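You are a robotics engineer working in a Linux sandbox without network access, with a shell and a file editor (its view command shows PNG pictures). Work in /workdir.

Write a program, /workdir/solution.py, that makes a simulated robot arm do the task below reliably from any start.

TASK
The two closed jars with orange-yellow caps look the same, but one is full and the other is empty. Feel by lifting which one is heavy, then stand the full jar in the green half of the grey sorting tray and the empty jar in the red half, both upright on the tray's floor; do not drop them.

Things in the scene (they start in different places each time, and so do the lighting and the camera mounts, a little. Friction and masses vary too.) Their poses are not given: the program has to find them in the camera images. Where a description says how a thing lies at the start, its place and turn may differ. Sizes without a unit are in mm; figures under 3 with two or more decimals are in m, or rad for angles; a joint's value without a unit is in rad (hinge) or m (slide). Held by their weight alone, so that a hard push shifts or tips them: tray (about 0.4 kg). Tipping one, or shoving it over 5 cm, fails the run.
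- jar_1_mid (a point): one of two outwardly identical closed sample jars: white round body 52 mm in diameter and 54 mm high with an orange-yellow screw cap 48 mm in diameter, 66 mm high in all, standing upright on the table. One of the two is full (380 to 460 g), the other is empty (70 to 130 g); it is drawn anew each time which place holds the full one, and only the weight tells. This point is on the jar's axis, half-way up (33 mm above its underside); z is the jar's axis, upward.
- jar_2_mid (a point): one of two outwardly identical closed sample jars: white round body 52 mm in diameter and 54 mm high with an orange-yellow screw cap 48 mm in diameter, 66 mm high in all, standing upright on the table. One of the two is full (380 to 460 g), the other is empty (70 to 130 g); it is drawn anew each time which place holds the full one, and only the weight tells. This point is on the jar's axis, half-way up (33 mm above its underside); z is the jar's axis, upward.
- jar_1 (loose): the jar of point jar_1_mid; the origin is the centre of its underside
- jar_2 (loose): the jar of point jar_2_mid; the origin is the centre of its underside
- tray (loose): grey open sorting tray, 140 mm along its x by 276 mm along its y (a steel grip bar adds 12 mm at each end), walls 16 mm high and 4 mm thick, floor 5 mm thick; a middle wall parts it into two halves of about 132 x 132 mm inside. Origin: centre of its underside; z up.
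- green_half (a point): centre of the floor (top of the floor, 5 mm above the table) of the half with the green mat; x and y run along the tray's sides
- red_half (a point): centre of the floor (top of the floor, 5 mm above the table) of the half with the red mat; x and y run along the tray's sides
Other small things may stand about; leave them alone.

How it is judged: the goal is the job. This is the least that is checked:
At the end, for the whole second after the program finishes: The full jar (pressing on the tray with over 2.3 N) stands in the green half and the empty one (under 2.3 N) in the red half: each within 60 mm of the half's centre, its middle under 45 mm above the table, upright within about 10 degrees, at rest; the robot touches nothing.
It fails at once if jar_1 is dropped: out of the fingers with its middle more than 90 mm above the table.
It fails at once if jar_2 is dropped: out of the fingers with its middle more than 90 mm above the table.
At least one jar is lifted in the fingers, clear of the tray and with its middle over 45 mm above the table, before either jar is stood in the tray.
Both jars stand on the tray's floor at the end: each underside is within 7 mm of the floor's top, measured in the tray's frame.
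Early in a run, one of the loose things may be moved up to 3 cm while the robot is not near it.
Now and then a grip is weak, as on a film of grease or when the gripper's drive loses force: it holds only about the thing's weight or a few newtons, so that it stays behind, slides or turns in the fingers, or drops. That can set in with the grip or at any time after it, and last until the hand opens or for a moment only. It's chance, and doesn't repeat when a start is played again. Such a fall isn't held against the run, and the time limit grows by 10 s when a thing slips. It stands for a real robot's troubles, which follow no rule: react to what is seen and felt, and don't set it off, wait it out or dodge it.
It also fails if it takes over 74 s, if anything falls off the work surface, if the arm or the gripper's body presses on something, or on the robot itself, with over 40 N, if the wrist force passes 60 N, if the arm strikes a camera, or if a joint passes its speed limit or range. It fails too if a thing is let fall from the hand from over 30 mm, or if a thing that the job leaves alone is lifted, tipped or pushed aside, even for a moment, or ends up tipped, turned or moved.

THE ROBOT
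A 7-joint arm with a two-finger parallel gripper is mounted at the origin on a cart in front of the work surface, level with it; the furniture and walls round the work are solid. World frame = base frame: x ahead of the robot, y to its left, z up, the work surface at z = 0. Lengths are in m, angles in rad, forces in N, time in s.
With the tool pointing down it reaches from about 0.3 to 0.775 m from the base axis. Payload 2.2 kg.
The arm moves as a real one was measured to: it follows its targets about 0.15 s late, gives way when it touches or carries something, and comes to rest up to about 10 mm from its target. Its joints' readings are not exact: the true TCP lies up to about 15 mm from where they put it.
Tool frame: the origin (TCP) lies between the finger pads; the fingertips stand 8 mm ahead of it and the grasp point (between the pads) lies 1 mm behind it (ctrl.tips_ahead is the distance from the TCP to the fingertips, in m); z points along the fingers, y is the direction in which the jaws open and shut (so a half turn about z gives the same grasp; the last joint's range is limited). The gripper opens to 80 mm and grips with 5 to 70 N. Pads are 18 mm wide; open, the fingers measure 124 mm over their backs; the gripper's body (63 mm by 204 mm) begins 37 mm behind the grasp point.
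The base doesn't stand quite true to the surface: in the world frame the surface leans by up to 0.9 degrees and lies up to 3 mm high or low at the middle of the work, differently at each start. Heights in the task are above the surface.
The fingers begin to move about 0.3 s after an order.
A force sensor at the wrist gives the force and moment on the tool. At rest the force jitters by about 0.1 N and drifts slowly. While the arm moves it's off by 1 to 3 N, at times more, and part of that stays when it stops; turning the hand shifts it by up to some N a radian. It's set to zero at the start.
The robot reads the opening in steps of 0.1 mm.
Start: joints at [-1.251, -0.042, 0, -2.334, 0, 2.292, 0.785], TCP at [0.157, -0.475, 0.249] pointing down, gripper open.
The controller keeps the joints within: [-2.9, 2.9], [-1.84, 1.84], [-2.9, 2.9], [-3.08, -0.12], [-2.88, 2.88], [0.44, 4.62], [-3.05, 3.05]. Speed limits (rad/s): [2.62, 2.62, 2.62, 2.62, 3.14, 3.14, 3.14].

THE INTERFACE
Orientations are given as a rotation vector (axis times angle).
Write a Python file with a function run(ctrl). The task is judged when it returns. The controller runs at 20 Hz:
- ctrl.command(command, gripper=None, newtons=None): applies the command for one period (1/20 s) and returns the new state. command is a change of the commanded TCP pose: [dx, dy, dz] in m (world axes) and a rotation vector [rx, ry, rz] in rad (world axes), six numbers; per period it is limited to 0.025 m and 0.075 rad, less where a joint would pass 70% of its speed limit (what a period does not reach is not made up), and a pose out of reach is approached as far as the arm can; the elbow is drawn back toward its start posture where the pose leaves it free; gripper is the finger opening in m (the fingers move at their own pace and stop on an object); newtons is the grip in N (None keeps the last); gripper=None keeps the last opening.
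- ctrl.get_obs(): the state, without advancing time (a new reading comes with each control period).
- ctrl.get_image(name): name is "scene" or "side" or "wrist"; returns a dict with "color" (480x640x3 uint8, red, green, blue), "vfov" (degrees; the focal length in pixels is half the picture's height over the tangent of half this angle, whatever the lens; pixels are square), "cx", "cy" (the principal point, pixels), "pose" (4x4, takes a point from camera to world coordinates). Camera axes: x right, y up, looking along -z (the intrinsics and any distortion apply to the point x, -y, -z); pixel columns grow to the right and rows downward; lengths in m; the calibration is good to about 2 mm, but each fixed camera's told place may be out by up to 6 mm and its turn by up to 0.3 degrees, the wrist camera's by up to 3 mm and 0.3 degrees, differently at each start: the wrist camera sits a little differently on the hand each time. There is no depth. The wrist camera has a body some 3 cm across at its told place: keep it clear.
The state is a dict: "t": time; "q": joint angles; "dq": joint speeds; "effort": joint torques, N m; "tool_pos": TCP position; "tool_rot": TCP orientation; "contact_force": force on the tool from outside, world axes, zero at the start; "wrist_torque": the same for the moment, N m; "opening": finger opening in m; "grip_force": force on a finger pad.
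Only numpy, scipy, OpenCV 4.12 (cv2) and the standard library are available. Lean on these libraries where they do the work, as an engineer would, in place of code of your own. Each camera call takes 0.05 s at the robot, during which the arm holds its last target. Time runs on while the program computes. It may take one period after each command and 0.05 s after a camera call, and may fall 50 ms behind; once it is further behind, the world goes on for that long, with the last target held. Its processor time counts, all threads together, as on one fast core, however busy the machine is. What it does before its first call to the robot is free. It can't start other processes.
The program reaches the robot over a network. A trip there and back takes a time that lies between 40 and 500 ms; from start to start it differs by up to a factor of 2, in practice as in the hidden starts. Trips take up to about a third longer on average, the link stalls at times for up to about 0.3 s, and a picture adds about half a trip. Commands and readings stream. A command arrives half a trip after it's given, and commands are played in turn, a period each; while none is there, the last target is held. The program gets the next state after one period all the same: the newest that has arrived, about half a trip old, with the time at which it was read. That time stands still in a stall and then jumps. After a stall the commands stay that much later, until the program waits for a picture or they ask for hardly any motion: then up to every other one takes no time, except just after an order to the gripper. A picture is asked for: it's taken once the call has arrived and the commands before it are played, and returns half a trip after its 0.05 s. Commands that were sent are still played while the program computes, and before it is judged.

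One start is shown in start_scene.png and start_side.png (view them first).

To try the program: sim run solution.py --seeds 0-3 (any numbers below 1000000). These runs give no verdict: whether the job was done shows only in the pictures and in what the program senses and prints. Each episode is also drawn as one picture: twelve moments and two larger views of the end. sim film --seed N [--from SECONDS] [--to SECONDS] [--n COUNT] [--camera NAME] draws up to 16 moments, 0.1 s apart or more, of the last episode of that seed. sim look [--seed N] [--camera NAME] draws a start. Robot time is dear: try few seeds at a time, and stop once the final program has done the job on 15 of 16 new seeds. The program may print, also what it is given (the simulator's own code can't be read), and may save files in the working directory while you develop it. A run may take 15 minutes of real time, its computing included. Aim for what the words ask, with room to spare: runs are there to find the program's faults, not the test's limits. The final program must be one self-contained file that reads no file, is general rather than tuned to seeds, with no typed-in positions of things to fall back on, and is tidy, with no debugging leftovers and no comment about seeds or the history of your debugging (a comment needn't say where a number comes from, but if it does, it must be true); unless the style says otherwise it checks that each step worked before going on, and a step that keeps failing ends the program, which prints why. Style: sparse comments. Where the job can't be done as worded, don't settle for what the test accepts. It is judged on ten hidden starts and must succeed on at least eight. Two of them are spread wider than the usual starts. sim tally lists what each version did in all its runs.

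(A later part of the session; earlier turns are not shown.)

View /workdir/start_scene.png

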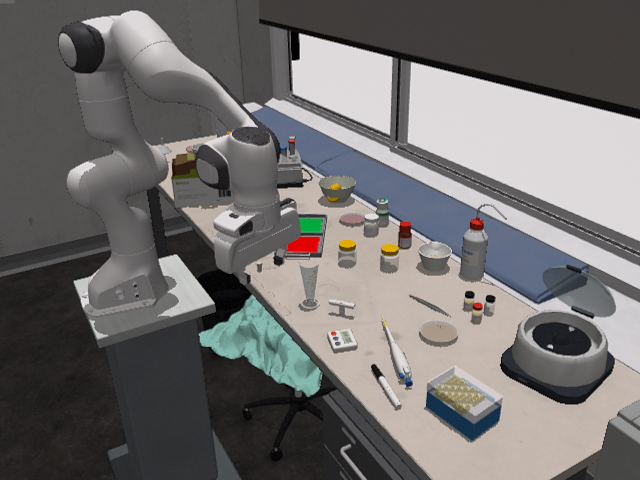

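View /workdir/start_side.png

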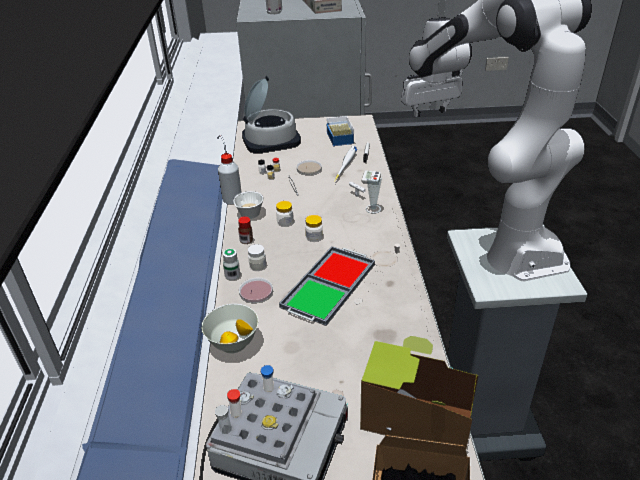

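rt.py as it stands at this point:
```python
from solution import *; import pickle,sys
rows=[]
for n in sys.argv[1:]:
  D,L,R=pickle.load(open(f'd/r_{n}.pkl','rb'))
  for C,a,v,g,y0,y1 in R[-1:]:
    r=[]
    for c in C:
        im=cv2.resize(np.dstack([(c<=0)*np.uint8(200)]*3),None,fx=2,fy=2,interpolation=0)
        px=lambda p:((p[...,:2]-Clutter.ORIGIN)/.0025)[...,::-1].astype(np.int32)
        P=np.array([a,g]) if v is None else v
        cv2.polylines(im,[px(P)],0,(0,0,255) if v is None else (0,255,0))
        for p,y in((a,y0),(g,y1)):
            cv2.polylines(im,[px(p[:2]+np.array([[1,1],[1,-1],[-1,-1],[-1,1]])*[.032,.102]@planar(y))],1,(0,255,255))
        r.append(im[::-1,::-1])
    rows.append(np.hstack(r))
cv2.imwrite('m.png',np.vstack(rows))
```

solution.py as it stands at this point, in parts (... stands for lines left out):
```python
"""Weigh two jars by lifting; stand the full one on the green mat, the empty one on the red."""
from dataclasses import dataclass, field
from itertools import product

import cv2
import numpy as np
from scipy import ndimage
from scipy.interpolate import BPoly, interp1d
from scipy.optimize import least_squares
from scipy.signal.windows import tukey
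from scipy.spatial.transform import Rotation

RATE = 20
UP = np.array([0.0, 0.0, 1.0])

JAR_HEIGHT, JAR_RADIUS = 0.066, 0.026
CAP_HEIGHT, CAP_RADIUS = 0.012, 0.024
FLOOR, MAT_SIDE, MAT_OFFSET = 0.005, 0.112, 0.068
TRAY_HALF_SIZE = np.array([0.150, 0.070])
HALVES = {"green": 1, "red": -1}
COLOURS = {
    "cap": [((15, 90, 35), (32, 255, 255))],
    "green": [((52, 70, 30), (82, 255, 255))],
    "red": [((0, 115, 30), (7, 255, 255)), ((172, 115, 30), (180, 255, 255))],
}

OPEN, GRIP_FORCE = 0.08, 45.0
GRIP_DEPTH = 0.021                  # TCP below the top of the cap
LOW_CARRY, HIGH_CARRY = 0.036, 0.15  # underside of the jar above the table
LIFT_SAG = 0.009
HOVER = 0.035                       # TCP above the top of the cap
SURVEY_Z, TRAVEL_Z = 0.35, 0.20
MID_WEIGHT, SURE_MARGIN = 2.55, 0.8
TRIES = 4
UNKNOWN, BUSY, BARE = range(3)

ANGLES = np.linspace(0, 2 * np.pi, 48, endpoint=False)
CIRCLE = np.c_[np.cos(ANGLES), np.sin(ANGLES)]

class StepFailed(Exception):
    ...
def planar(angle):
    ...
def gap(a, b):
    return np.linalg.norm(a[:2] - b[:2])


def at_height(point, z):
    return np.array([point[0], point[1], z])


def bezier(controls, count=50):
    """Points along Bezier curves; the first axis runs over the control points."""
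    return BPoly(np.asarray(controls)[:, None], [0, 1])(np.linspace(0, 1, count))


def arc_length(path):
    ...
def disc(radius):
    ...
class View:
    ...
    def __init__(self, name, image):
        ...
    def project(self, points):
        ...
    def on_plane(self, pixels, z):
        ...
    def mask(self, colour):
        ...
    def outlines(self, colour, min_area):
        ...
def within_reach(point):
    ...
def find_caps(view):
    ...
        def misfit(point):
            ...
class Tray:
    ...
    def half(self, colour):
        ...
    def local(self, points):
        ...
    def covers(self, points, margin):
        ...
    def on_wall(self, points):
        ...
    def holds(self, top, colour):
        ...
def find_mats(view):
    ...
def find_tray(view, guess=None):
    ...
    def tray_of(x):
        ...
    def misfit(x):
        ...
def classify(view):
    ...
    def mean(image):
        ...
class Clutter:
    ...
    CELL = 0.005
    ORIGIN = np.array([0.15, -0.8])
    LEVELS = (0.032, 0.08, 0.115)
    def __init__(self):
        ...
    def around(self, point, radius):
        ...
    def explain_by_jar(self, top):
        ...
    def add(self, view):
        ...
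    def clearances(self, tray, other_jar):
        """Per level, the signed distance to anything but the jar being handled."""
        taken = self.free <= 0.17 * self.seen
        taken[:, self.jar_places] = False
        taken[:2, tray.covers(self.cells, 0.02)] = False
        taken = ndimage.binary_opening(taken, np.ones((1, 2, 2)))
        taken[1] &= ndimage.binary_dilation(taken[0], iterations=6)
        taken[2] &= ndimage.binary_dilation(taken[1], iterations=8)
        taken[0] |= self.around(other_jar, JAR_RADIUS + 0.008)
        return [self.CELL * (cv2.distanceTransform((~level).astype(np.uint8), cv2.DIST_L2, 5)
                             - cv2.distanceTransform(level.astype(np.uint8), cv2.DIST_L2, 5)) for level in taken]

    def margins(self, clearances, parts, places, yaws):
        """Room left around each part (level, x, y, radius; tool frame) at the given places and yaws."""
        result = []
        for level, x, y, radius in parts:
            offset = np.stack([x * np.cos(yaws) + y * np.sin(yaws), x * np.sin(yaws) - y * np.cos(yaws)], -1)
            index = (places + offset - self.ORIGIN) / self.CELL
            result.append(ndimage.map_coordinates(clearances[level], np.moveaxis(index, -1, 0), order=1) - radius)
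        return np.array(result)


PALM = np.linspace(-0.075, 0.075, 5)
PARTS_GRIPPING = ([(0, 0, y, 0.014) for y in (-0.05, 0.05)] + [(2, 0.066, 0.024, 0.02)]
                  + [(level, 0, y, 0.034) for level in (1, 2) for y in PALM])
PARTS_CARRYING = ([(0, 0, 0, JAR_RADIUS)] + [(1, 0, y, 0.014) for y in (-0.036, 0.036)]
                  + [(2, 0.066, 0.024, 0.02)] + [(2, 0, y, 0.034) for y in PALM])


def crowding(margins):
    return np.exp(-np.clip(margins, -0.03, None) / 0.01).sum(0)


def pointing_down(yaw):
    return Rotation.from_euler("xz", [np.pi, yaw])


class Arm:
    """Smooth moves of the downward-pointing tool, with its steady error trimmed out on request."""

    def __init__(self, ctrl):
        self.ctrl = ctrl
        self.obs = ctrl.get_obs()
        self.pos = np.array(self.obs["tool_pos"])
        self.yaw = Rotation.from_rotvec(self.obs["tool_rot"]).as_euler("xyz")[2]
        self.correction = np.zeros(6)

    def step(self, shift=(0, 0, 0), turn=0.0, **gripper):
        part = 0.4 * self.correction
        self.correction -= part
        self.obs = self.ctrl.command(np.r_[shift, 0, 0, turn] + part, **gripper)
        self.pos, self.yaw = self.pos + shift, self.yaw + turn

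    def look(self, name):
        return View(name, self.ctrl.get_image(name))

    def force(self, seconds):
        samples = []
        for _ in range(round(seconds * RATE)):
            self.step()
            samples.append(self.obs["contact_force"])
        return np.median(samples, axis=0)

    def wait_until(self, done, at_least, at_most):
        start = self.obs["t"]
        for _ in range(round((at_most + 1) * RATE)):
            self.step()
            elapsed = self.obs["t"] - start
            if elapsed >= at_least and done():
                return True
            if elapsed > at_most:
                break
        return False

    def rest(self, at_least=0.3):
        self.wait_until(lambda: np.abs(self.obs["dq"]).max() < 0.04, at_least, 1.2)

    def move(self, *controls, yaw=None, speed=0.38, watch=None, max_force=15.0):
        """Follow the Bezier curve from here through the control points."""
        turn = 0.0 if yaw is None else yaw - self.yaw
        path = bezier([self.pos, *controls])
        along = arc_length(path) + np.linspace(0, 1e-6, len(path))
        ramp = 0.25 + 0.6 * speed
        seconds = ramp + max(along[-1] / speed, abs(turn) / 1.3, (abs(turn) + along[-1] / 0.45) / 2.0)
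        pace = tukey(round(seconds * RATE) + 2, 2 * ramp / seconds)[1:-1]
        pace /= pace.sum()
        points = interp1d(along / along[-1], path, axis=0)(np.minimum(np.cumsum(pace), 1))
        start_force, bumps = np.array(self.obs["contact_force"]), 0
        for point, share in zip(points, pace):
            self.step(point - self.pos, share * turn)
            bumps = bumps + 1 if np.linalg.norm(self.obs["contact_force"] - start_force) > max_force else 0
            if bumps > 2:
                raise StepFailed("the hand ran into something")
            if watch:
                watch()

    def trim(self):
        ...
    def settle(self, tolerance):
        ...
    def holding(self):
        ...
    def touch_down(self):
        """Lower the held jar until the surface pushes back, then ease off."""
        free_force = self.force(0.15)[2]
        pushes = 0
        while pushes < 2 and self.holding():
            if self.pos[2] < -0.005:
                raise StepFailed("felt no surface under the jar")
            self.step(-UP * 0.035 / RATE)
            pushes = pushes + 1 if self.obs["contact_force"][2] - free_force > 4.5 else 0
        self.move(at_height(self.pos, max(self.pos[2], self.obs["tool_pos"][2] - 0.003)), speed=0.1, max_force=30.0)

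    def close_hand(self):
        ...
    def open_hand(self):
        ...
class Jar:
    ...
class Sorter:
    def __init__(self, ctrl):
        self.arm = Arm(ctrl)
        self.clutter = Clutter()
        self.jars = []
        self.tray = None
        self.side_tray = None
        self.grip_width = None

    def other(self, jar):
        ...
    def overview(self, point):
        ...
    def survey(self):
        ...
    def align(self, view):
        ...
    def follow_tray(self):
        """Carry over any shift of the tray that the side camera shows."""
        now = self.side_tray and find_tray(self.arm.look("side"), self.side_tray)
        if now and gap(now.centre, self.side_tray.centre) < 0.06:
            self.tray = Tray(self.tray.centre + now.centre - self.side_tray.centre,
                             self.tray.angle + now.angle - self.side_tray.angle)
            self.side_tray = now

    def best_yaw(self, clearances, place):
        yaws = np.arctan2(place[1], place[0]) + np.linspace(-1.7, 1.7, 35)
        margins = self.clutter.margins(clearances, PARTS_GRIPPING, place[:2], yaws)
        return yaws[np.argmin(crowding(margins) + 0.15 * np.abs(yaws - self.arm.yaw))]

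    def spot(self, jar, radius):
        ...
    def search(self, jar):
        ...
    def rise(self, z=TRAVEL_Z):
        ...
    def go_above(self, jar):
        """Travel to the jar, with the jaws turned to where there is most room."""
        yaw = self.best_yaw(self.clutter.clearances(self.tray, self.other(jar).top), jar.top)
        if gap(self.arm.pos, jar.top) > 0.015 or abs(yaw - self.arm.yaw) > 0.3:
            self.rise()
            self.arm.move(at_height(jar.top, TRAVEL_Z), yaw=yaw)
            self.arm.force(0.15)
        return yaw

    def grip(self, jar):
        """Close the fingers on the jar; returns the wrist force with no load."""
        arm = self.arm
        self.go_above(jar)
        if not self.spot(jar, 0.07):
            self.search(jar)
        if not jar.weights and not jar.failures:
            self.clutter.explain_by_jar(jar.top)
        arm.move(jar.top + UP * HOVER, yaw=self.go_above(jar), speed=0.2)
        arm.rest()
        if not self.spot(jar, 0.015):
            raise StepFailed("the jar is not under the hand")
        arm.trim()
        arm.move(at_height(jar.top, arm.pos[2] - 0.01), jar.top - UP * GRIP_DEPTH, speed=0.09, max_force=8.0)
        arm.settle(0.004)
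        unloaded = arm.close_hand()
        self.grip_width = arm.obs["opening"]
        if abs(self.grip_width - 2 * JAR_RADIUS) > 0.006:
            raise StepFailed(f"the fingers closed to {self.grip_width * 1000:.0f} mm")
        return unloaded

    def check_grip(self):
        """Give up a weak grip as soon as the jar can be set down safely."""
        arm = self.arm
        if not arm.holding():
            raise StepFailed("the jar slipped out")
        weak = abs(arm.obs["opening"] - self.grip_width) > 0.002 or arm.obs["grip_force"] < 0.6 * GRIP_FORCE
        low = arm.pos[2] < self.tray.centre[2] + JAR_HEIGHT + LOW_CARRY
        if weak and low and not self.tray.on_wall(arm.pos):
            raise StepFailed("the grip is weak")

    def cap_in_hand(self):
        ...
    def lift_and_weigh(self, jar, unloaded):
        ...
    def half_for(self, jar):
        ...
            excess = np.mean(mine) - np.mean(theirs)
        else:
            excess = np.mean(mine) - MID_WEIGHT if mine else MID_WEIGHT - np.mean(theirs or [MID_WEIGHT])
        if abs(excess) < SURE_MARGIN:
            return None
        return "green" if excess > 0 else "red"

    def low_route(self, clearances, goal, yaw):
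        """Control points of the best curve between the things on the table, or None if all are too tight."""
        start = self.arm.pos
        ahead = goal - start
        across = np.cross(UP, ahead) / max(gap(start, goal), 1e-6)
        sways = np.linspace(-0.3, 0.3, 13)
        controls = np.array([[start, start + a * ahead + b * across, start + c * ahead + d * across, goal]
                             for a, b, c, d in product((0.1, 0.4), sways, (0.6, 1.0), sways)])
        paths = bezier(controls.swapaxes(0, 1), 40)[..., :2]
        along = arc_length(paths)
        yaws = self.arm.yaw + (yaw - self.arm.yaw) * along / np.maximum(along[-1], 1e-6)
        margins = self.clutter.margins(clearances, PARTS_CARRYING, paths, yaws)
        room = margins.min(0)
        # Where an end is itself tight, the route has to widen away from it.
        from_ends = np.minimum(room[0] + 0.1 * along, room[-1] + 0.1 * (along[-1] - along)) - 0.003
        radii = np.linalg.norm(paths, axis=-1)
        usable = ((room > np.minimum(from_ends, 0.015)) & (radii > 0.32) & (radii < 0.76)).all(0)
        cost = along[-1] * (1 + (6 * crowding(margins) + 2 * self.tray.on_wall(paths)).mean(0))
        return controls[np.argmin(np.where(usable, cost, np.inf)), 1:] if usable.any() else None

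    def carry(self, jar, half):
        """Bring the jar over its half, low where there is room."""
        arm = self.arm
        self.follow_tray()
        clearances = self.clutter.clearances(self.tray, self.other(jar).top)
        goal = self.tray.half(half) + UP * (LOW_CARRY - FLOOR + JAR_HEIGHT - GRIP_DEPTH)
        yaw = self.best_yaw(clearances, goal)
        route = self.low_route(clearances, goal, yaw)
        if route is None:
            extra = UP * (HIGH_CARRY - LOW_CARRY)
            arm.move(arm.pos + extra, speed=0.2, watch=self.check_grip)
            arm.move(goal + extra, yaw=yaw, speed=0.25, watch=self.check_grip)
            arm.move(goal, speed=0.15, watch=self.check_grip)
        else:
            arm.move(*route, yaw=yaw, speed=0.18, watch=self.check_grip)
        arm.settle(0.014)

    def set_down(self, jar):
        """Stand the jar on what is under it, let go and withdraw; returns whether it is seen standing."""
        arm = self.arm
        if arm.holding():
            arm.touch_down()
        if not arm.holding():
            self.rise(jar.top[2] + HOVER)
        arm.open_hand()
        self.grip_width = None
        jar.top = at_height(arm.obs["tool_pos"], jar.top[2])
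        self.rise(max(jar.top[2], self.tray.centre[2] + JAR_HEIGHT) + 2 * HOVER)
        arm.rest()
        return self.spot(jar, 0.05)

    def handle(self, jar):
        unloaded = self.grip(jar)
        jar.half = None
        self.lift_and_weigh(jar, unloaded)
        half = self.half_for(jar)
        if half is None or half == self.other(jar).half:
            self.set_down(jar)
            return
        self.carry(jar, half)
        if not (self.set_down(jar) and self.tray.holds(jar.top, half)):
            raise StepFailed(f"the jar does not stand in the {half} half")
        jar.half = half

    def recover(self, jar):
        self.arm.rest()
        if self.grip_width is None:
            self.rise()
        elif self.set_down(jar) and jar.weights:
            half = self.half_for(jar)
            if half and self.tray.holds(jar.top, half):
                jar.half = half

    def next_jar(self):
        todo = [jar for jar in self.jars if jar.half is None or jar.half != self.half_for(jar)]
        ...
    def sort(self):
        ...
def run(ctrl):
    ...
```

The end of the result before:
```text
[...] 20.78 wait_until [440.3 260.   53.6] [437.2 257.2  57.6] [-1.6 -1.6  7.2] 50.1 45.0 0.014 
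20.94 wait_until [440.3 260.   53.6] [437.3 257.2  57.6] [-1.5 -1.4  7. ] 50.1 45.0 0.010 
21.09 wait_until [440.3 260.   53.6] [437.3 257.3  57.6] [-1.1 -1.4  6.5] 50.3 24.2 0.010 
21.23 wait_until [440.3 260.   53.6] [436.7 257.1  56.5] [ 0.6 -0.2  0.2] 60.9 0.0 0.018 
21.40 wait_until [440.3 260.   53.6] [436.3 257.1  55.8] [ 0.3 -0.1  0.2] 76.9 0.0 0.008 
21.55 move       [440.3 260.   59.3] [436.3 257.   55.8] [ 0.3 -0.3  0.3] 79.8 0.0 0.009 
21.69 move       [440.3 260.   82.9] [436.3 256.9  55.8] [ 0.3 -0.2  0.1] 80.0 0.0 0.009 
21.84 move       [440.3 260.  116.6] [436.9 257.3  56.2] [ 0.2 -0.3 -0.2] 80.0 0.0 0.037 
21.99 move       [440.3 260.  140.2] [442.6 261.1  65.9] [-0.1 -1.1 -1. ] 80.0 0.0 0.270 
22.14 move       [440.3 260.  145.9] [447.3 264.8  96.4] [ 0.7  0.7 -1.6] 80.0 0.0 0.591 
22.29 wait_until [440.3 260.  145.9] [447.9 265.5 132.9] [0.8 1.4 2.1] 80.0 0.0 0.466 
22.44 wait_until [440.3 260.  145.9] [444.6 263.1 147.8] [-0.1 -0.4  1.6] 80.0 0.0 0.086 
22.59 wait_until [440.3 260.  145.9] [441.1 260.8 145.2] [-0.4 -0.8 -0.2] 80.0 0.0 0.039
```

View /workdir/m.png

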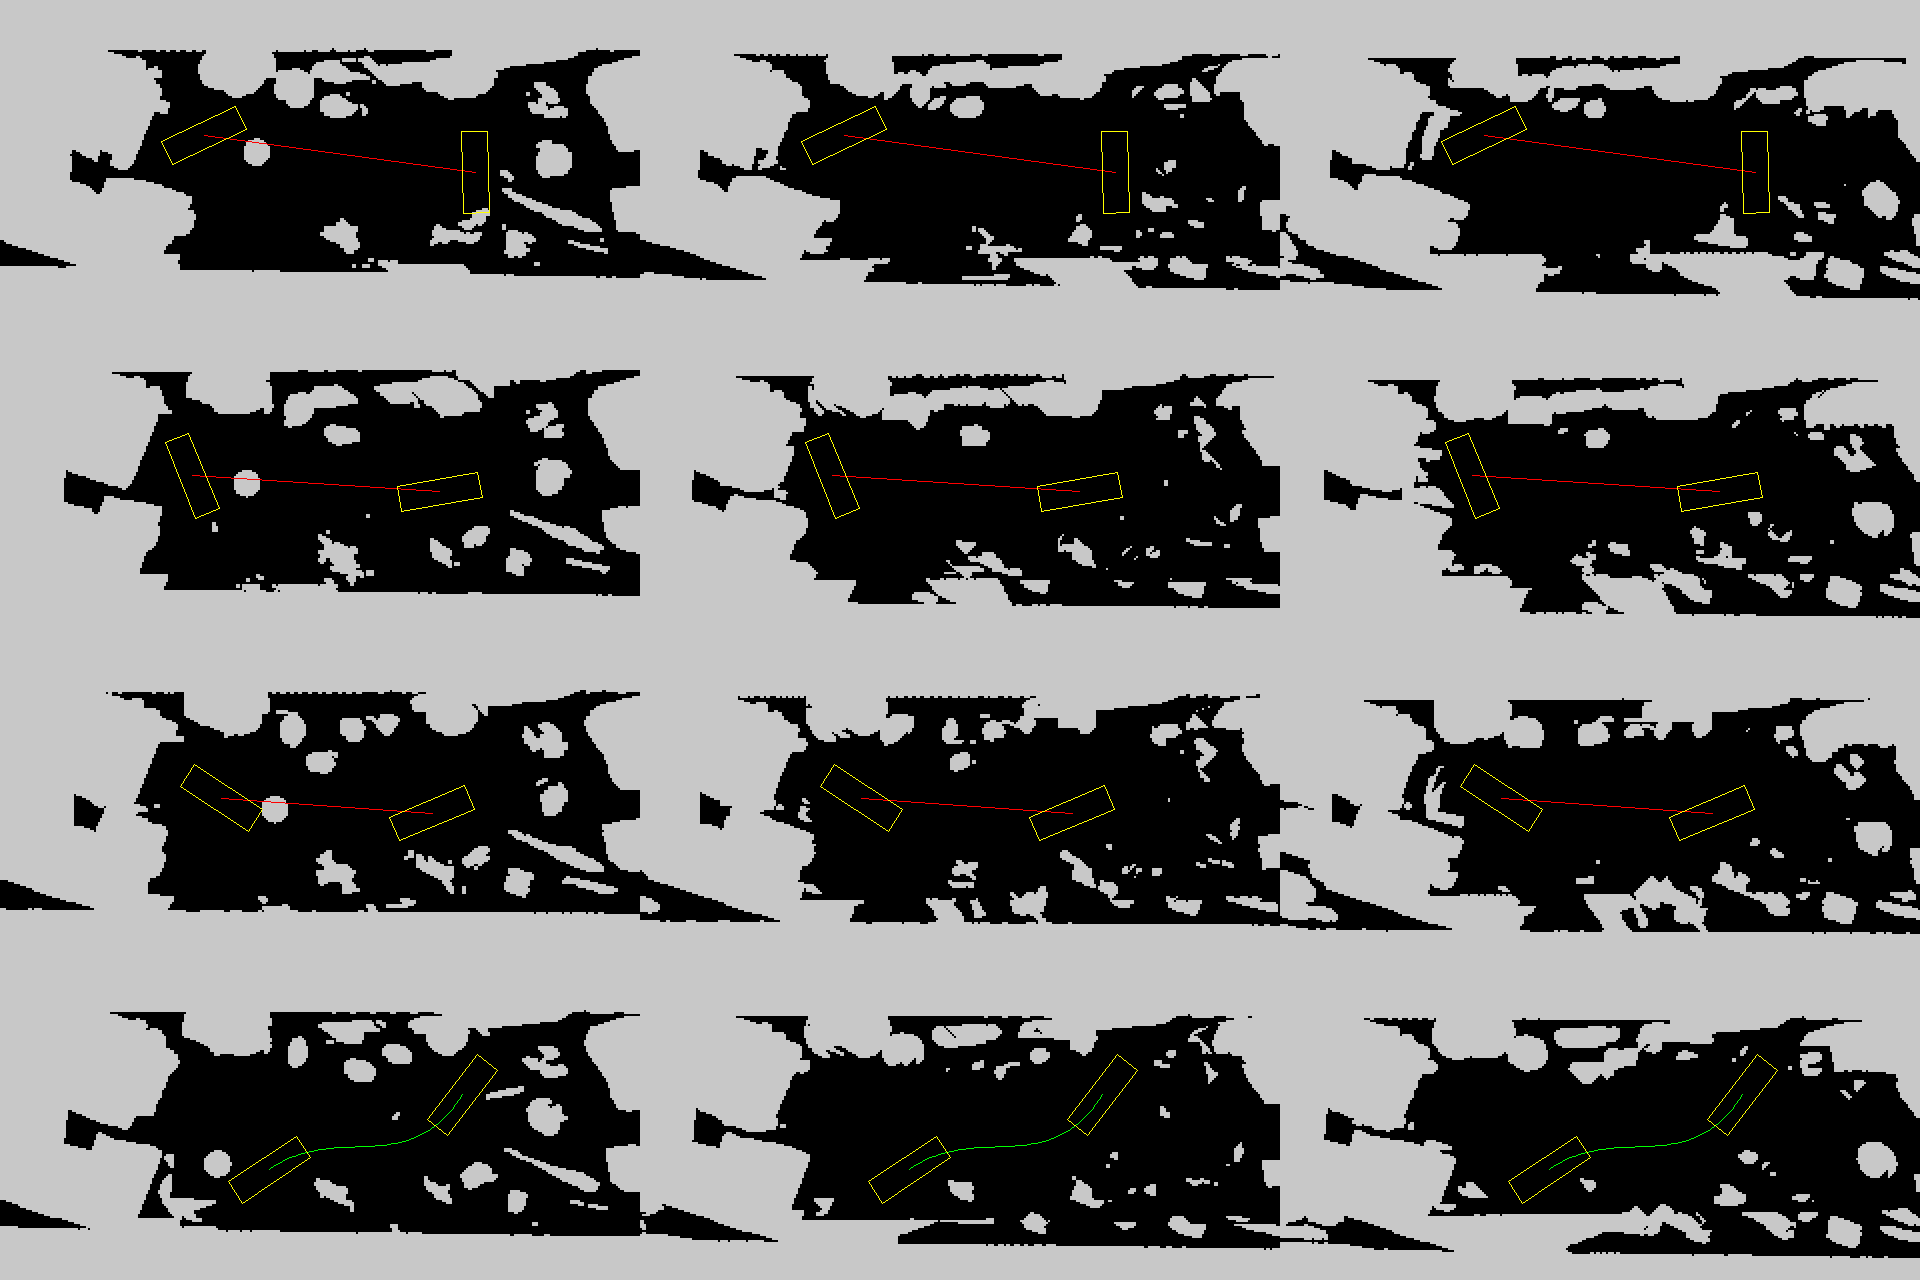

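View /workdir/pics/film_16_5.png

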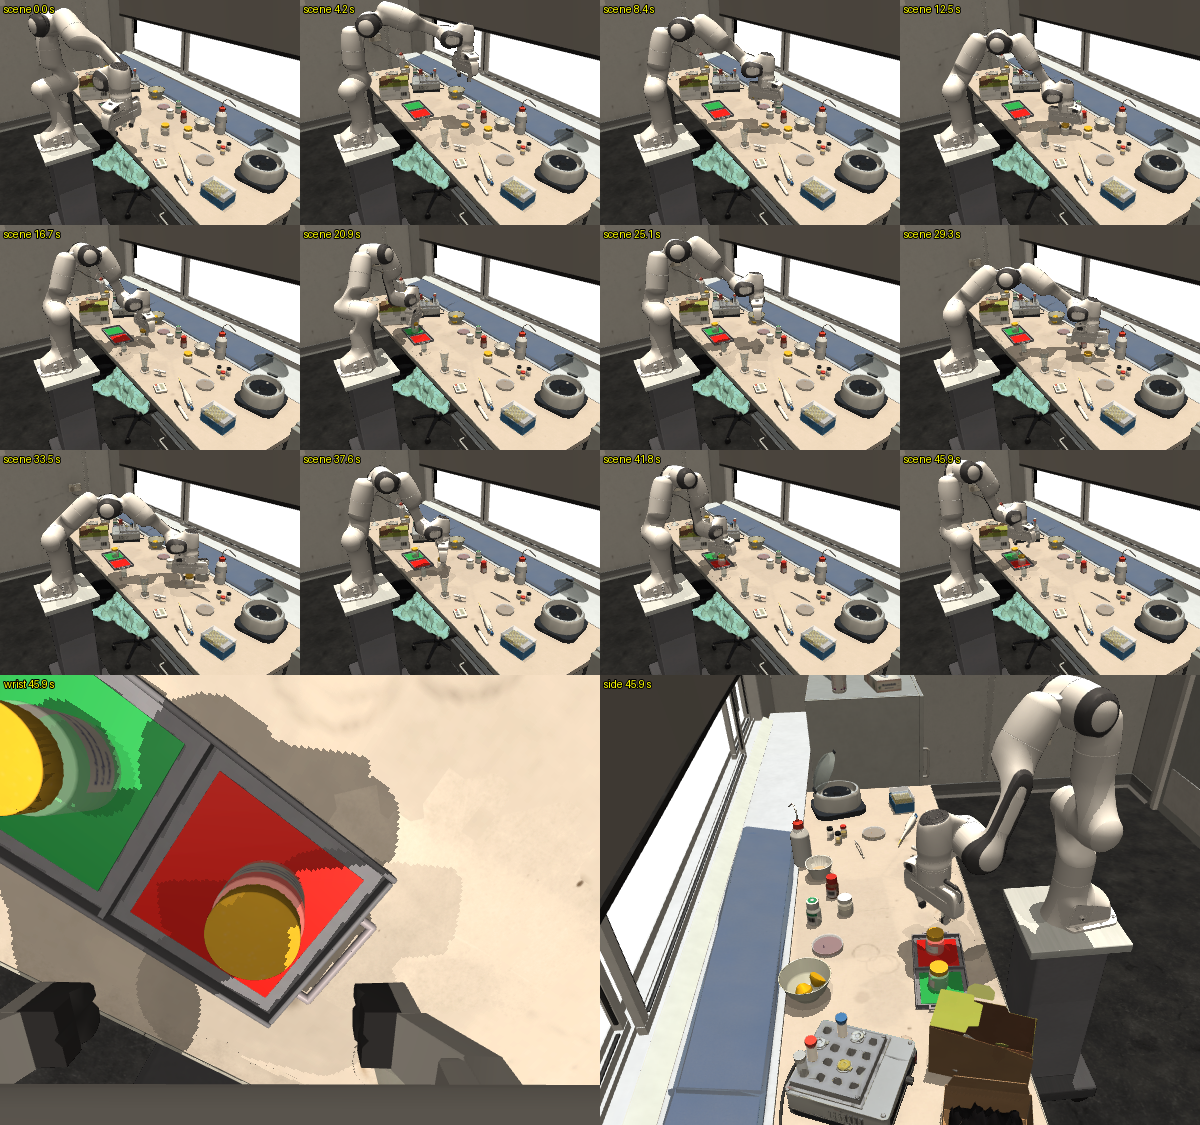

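```bash
cd /workdir; cat > t2.py <<'E'
from solution import *; import pickle,sys
np.set_printoptions(precision=0,suppress=True,linewidth=200)
cl=Clutter()
for n in (60042,56481,59620):
    D,L,R=pickle.load(open(f'd/r_{n}.pkl','rb')); C,start,v,goal,y0,yaw=R[-1]
    ahead = goal - start; across = np.cross(UP, ahead) / gap(start, goal); sways = np.linspace(-0.3, 0.3, 13)
    controls = np.array([[start, start + a * ahead + b * across, start + c * ahead + d * across, goal] for a, b, c, d in product((0.1, 0.4), sways, (0.6, 1.0), sways)])
    paths = bezier(controls.swapaxes(0, 1), 40)[..., :2]; along = arc_length(paths)
    yaws = y0 + (yaw - y0) * along / along[-1]
    m=cl.margins(C,PARTS_CARRYING,paths,yaws); k=np.argmax(m.min((0,1)))
    print(n,m[:,:,k].min(1)*1e3,m[:,:,k].argmin(1)); print(m[:,:,k].min(0)*1e3); print(paths[::4,k].T*1e3)
    print('jar only',m[:3].min((0,1)).max()*1e3)
E
python3 t2.py
```

```text
60042 [20. 45. 60. 22. 12. 33. 43. 31. 16.] [27 31  0  0  5 39 39  0  8]
[22. 28. 33. 23. 15. 12. 17. 18. 16. 19. 25. 36. 47. 59. 74. 65. 52. 49. 55. 66. 81. 85. 69. 52. 37. 24. 20. 20. 23. 29. 28. 22. 21. 21. 23. 30. 29. 23. 20. 16.]
[[ 520.  553.  561.  551.  532.  510.  494.  490.  507.  553.]
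 [-389. -356. -292. -207. -108.   -4.   96.  184.  250.  287.]]
jar only 36.203316
56481 [ 6. 71. 74. 55. 11. 28. 25. 32. 20.] [26 39 21  8 38 34 36 38 22]
[35. 45. 54. 55. 57. 61. 58. 55. 55. 57. 61. 62. 50. 41. 39. 40. 43. 50. 57. 49. 40. 26. 20. 25. 15.  9.  6. 11. 18. 15.  8.  9. 15. 24. 28. 28. 22. 14. 11. 15.]
[[ 521.  553.  560.  549.  527.  502.  480.  470.  479.  514.]
 [-300. -268. -210. -134.  -45.   47.  136.  215.  277.  313.]]
jar only 28.550936
59620 [13. 43. 31. 17. 25. 39. 54. 71. 67.] [29 22 26 28 33 32 33 28  1]
[69. 67. 63. 57. 56. 58. 61. 69. 78. 87. 83. 82. 86. 89. 83. 73. 62. 54. 46. 38. 32. 27. 24. 21. 19. 20. 21. 17. 14. 13. 13. 14. 16. 21. 27. 30. 35. 42. 52. 44.]
[[ 517.  501.  502.  515.  535.  557.  578.  592.  594.  579.]
 [-280. -217. -160. -109.  -60.  -13.   35.   85.  138.  197.]]
jar only 27.022812
```

```bash
cd /workdir; cat > ed.py <<'E'
s=open('solution.py').read()
def rep(a,b):
    global s
    assert s.count(a)==1,(a,s.count(a)); s=s.replace(a,b)
def between(a,b,new):
    global s
    i=s.index(a); j=s.index(b,i); s=s[:i]+new+s[j:]
def save(): open('solution.py','w').write(s)
E
cat > e1.py <<'E'
exec(open('ed.py').read())
rep("from itertools import product\n","")
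rep("from scipy import ndimage\n","from scipy import ndimage, sparse\n")
rep("from scipy.spatial","from scipy.sparse.csgraph import dijkstra\nfrom scipy.spatial")
between("def bezier","def disc","")
rep("0.17 * self.seen","0.15 * self.seen")
rep("0.35, 0.20\n","0.35, 0.21\n")
between("    def margins(","def pointing_down",'''
PALM = np.linspace(-0.075, 0.075, 5)
PARTS_GRIPPING = ([(0, 0, y, 0.014) for y in (-0.05, 0.05)] + [(2, 0.066, 0.024, 0.02)]
                  + [(level, 0, y, 0.034) for level in (1, 2) for y in PALM])
PARTS_CARRYING = ([(0, 0, 0, JAR_RADIUS)] + [(1, 0, y, 0.014) for y in (-0.036, 0.036)]
                  + [(2, 0.066, 0.024, 0.02)] + [(2, 0, y, 0.034) for y in PALM])


def margins(clearances, parts, poses):
    """Room around each part (level, x, y, radius; tool frame) at poses (x, y, yaw)."""
    cos, sin = np.cos(poses[..., 2]), np.sin(poses[..., 2])
    result = []
    for level, x, y, radius in parts:
        places = poses[..., :2] + np.stack([x * cos + y * sin, x * sin - y * cos], -1)
        index = np.moveaxis((places - Clutter.ORIGIN) / Clutter.CELL, -1, 0)
        result.append(ndimage.map_coordinates(clearances[level], index, order=1) - radius)
    return np.array(result)


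def crowding(clearances, parts, poses):
    return np.exp(-np.maximum(margins(clearances, parts, poses), -0.03) / 0.01).sum(0)


def yaw_allowed(poses):
    return np.abs(poses[..., 2] - np.arctan2(poses[..., 1], poses[..., 0])) < 1.75


def best_yaw(clearances, place, present_yaw):
    poses = np.array([[*place[:2], yaw] for yaw in present_yaw + 0.1 * np.arange(-45, 46)])
    poses = poses[yaw_allowed(poses)]
    return poses[np.argmin(crowding(clearances, PARTS_GRIPPING, poses) + 0.15 * np.abs(poses[:, 2] - present_yaw)), 2]


def low_route(clearances, tray, start, goal):
    """Roomiest short path of poses (x, y, yaw) from the start pose to the goal place, or None if too tight."""
    pitch = np.array([0.014, 0.014, 0.2])
    low = np.array([0.3, min(start[1], goal[1]) - 0.12, -2.6])
    high = np.array([0.78, max(start[1], goal[1]) + 0.12, 2.6])
    first = np.maximum(np.ceil((start - low) / pitch), 0).astype(int)
    shape = tuple(first + np.maximum(np.ceil((high - start) / pitch), 1).astype(int))
    poses = start + (np.moveaxis(np.indices(shape), 0, -1) - first) * pitch
    reachable = yaw_allowed(poses) & (np.abs(np.linalg.norm(poses[..., :2], axis=-1) - 0.54) < 0.21)
    cost = 1 + 8 * crowding(clearances, PARTS_CARRYING, poses) + 2 * tray.on_wall(poses) + 200 * ~reachable
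    nodes = np.arange(cost.size).reshape(shape)
    edges = []
    for step in ((1, 0, 0), (0, 1, 0), (1, 1, 0), (1, -1, 0), (0, 0, 1)):
        here = tuple(slice(max(-d, 0), n - max(d, 0)) for d, n in zip(step, shape))
        there = tuple(slice(max(d, 0), n - max(-d, 0)) for d, n in zip(step, shape))
        weight = np.linalg.norm(step * pitch * [1, 1, 0.08]) * (cost[here] + cost[there]) / 2
        edges.append((weight.ravel(), nodes[here].ravel(), nodes[there].ravel()))
    weights, tails, heads = map(np.concatenate, zip(*edges))
    graph = sparse.csr_matrix((weights, (tails, heads)), shape=(cost.size, cost.size))
    total, previous = dijkstra(graph, directed=False, indices=nodes[tuple(first)], return_predecessors=True)

    last = tuple(np.clip(first[:2] + np.round((goal[:2] - start[:2]) / pitch[:2]), 0, np.array(shape[:2]) - 1).astype(int))
    chain = [nodes[last][np.argmin(total[nodes[last]] + crowding(clearances, PARTS_GRIPPING, poses[last]))]]
    while previous[chain[-1]] >= 0:
        chain.append(previous[chain[-1]])
    path = poses.reshape(-1, 3)[chain[::-1]]
    path = np.r_[path, [[*goal[:2], path[-1, 2]]]]
    path = ndimage.gaussian_filter1d(np.pad(path, ((6, 6), (0, 0)), "edge"), 1.5, axis=0, mode="nearest")
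    room = margins(clearances, PARTS_CARRYING, path).min(0)
    along = np.cumsum(np.linalg.norm(np.diff(path[:, :2], axis=0, prepend=path[:1, :2]), axis=1))
    # Where an end is itself tight, the route has to widen away from it.
    near_ends = np.minimum(room[0] + 0.1 * along, room[-1] + 0.1 * (along[-1] - along)) - 0.004
    return path if (room > np.minimum(near_ends, 0.01)).all() else None


''')
between("    def move(","    def trim(",'''    def follow(self, path, speed, watch=None, max_force=15.0):
        """Run through poses (x, y, z, yaw), easing in and out."""
        steps = np.diff(path, axis=0, prepend=path[:1])
        shifts, turns = np.linalg.norm(steps[:, :3], axis=1), np.abs(steps[:, 3])
        times = np.cumsum(np.max([shifts / speed, turns / 1.3, (turns + shifts / 0.45) / 2.0], axis=0) + 1e-6)
        ramp = 0.25 + 0.6 * speed
        seconds = ramp + times[-1]
        pace = np.cumsum(tukey(round(seconds * RATE) + 2, 2 * ramp / seconds)[1:-1])
        start_force, bumps = np.array(self.obs["contact_force"]), 0
        for pose in interp1d(times, path, axis=0)(np.clip(pace / pace[-1] * times[-1], times[0], times[-1])):
            self.step(pose[:3] - self.pos, pose[3] - self.yaw)
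            bumps = bumps + 1 if np.linalg.norm(self.obs["contact_force"] - start_force) > max_force else 0
            if bumps > 2:
                raise StepFailed("the hand ran into something")
            if watch:
                watch()

    def move(self, *controls, yaw=None, speed=0.38, **checks):
        """Follow the Bezier curve from here through the control points."""
        s = np.linspace(0, 1, 20)
        points = BPoly(np.array([self.pos, *controls])[:, None], [0, 1])(s)
        self.follow(np.c_[points, self.yaw + s * (0.0 if yaw is None else yaw - self.yaw)], speed, **checks)

''')
rep("free_force > 4.5","free_force > 5.5")
between("    def best_yaw(self","    def spot","")
rep("yaw = self.best_yaw(self.clutter.clearances(self.tray, self.other(jar).top), jar.top)","yaw = best_yaw(self.clutter.clearances(self.tray, self.other(jar).top), jar.top, self.arm.yaw)")
between("    def low_route(self","    def set_down",'''    def carry(self, jar, half):
        """Bring the jar over its half, low where there is room."""
        arm = self.arm
        self.follow_tray()
        clearances = self.clutter.clearances(self.tray, self.other(jar).top)
        sag = arm.pos[2] - arm.obs["tool_pos"][2]
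        goal = self.tray.half(half) + UP * (LOW_CARRY - FLOOR + self.grip_height + sag)
        route = low_route(clearances, self.tray, np.r_[arm.pos[:2], arm.yaw], goal)
        if route is None:
            extra = UP * (HIGH_CARRY - LOW_CARRY)
            arm.move(arm.pos + extra, speed=0.2, watch=self.check_grip)
            arm.move(goal + extra, yaw=best_yaw(clearances, goal, arm.yaw), speed=0.25, watch=self.check_grip)
            arm.move(goal, speed=0.15, watch=self.check_grip)
        else:
            heights = np.interp(np.linspace(0, 1, len(route)), [0, 0.4], [arm.pos[2], goal[2]])
            arm.follow(np.c_[route[:, :2], heights, route[:, 2]], 0.17, watch=self.check_grip)
        arm.rest()
        if gap(arm.obs["tool_pos"], goal) > 0.015:
            arm.settle(0.012)

''')
rep('''        self.grip_width = arm.obs["opening"]
''','''        self.grip_width = arm.obs["opening"]
        self.grip_height = arm.obs["tool_pos"][2] - jar.top[2] + JAR_HEIGHT
''')
rep("        self.grip_width = None\n\n    def other","        self.grip_width = None\n        self.grip_height = None\n\n    def other")
rep("low = arm.pos[2] < self.tray.centre[2] + JAR_HEIGHT + LOW_CARRY","low = arm.pos[2] < self.tray.centre[2] + self.grip_height + 2 * LOW_CARRY")
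rep('''            arm.touch_down()
''','''            arm.touch_down()
            jar.top = at_height(arm.obs["tool_pos"], jar.top[2])
''')
rep('''        self.grip_width = None
        jar.top = at_height(arm.obs["tool_pos"], jar.top[2])
''','''        self.grip_width = None
''')
rep('''        self.arm.rest()
        if self.grip_width is None:
            self.rise()
        elif self.set_down(jar) and jar.weights:
            half = self.half_for(jar)
            if half and self.tray.holds(jar.top, half):
                jar.half = half
''','''        if self.grip_width is None:
            self.rise()
            return
        jar.top = at_height(self.arm.obs["tool_pos"], jar.top[2])
        self.arm.rest()
        half = self.half_for(jar)
        if self.set_down(jar) and jar.weights and half and self.tray.holds(jar.top, half):
            jar.half = half
''')
rep('''        self.carry(jar, half)
''','''        self.carry(jar, half)
        jar.top = at_height(self.arm.pos, jar.top[2])
''')
save()
w=open('wrap.py').read()
i=w.index("_lr=");j=w.index("_sp=")
w=w[:i]+'''_lr=low_route; _R=[]
def low_route(c,t,a,g):
    v=_lr(c,t,a,g); _R.append((c,a,v,g,t)); print('route','HIGH' if v is None else ('low',round(margins(c,PARTS_CARRYING,v).min()*1e3),v[[0,-1],2].round(1))); return v
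'''+w[j:]
open('wrap.py','w').write(w)
E
python3 e1.py
cat > t2.py <<'E'
from solution import *; import pickle,sys,time
rows=[]
for n in (60042,56481,59620,60931):
    D,L,R=pickle.load(open(f'd/r_{n}.pkl','rb')); C,start,v,goal,y0,yaw=R[-1]
    tray=find_tray(View(*D[4][:2])); t=time.time()
    P=low_route(C,tray,np.r_[start[:2],y0],goal); print(time.time()-t, P is not None and margins(C,PARTS_CARRYING,P).min())
    r=[]
    for c in C:
        im=cv2.resize(np.dstack([(c<=0)*np.uint8(200)]*3),None,fx=2,fy=2,interpolation=0)
        px=lambda p:((p[...,:2]-Clutter.ORIGIN)/.0025)[...,::-1].astype(np.int32)
        cv2.polylines(im,[px(tray.centre[:2]+np.array([[1,1],[1,-1],[-1,-1],[-1,1]])*[.138,.07]@planar(tray.angle))],1,(255,100,0))
        if P is not None:
          cv2.polylines(im,[px(P)],0,(0,255,0))
          for p in P[::10]: cv2.polylines(im,[px(p[:2]+np.array([[1,1],[1,-1],[-1,-1],[-1,1]])*[.032,.102]@planar(p[2]))],1,(0,155,155))
        r.append(im[::-1,::-1])
    rows.append(np.hstack(r))
cv2.imwrite('m.png',np.vstack(rows))
E
python3 t2.py
```

View /workdir/m.png

```text
0.06523585319519043 0.0167347
0.07096338272094727 0.018504277
0.06401181221008301 0.029424027
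0.0605013370513916 0.022054706
```

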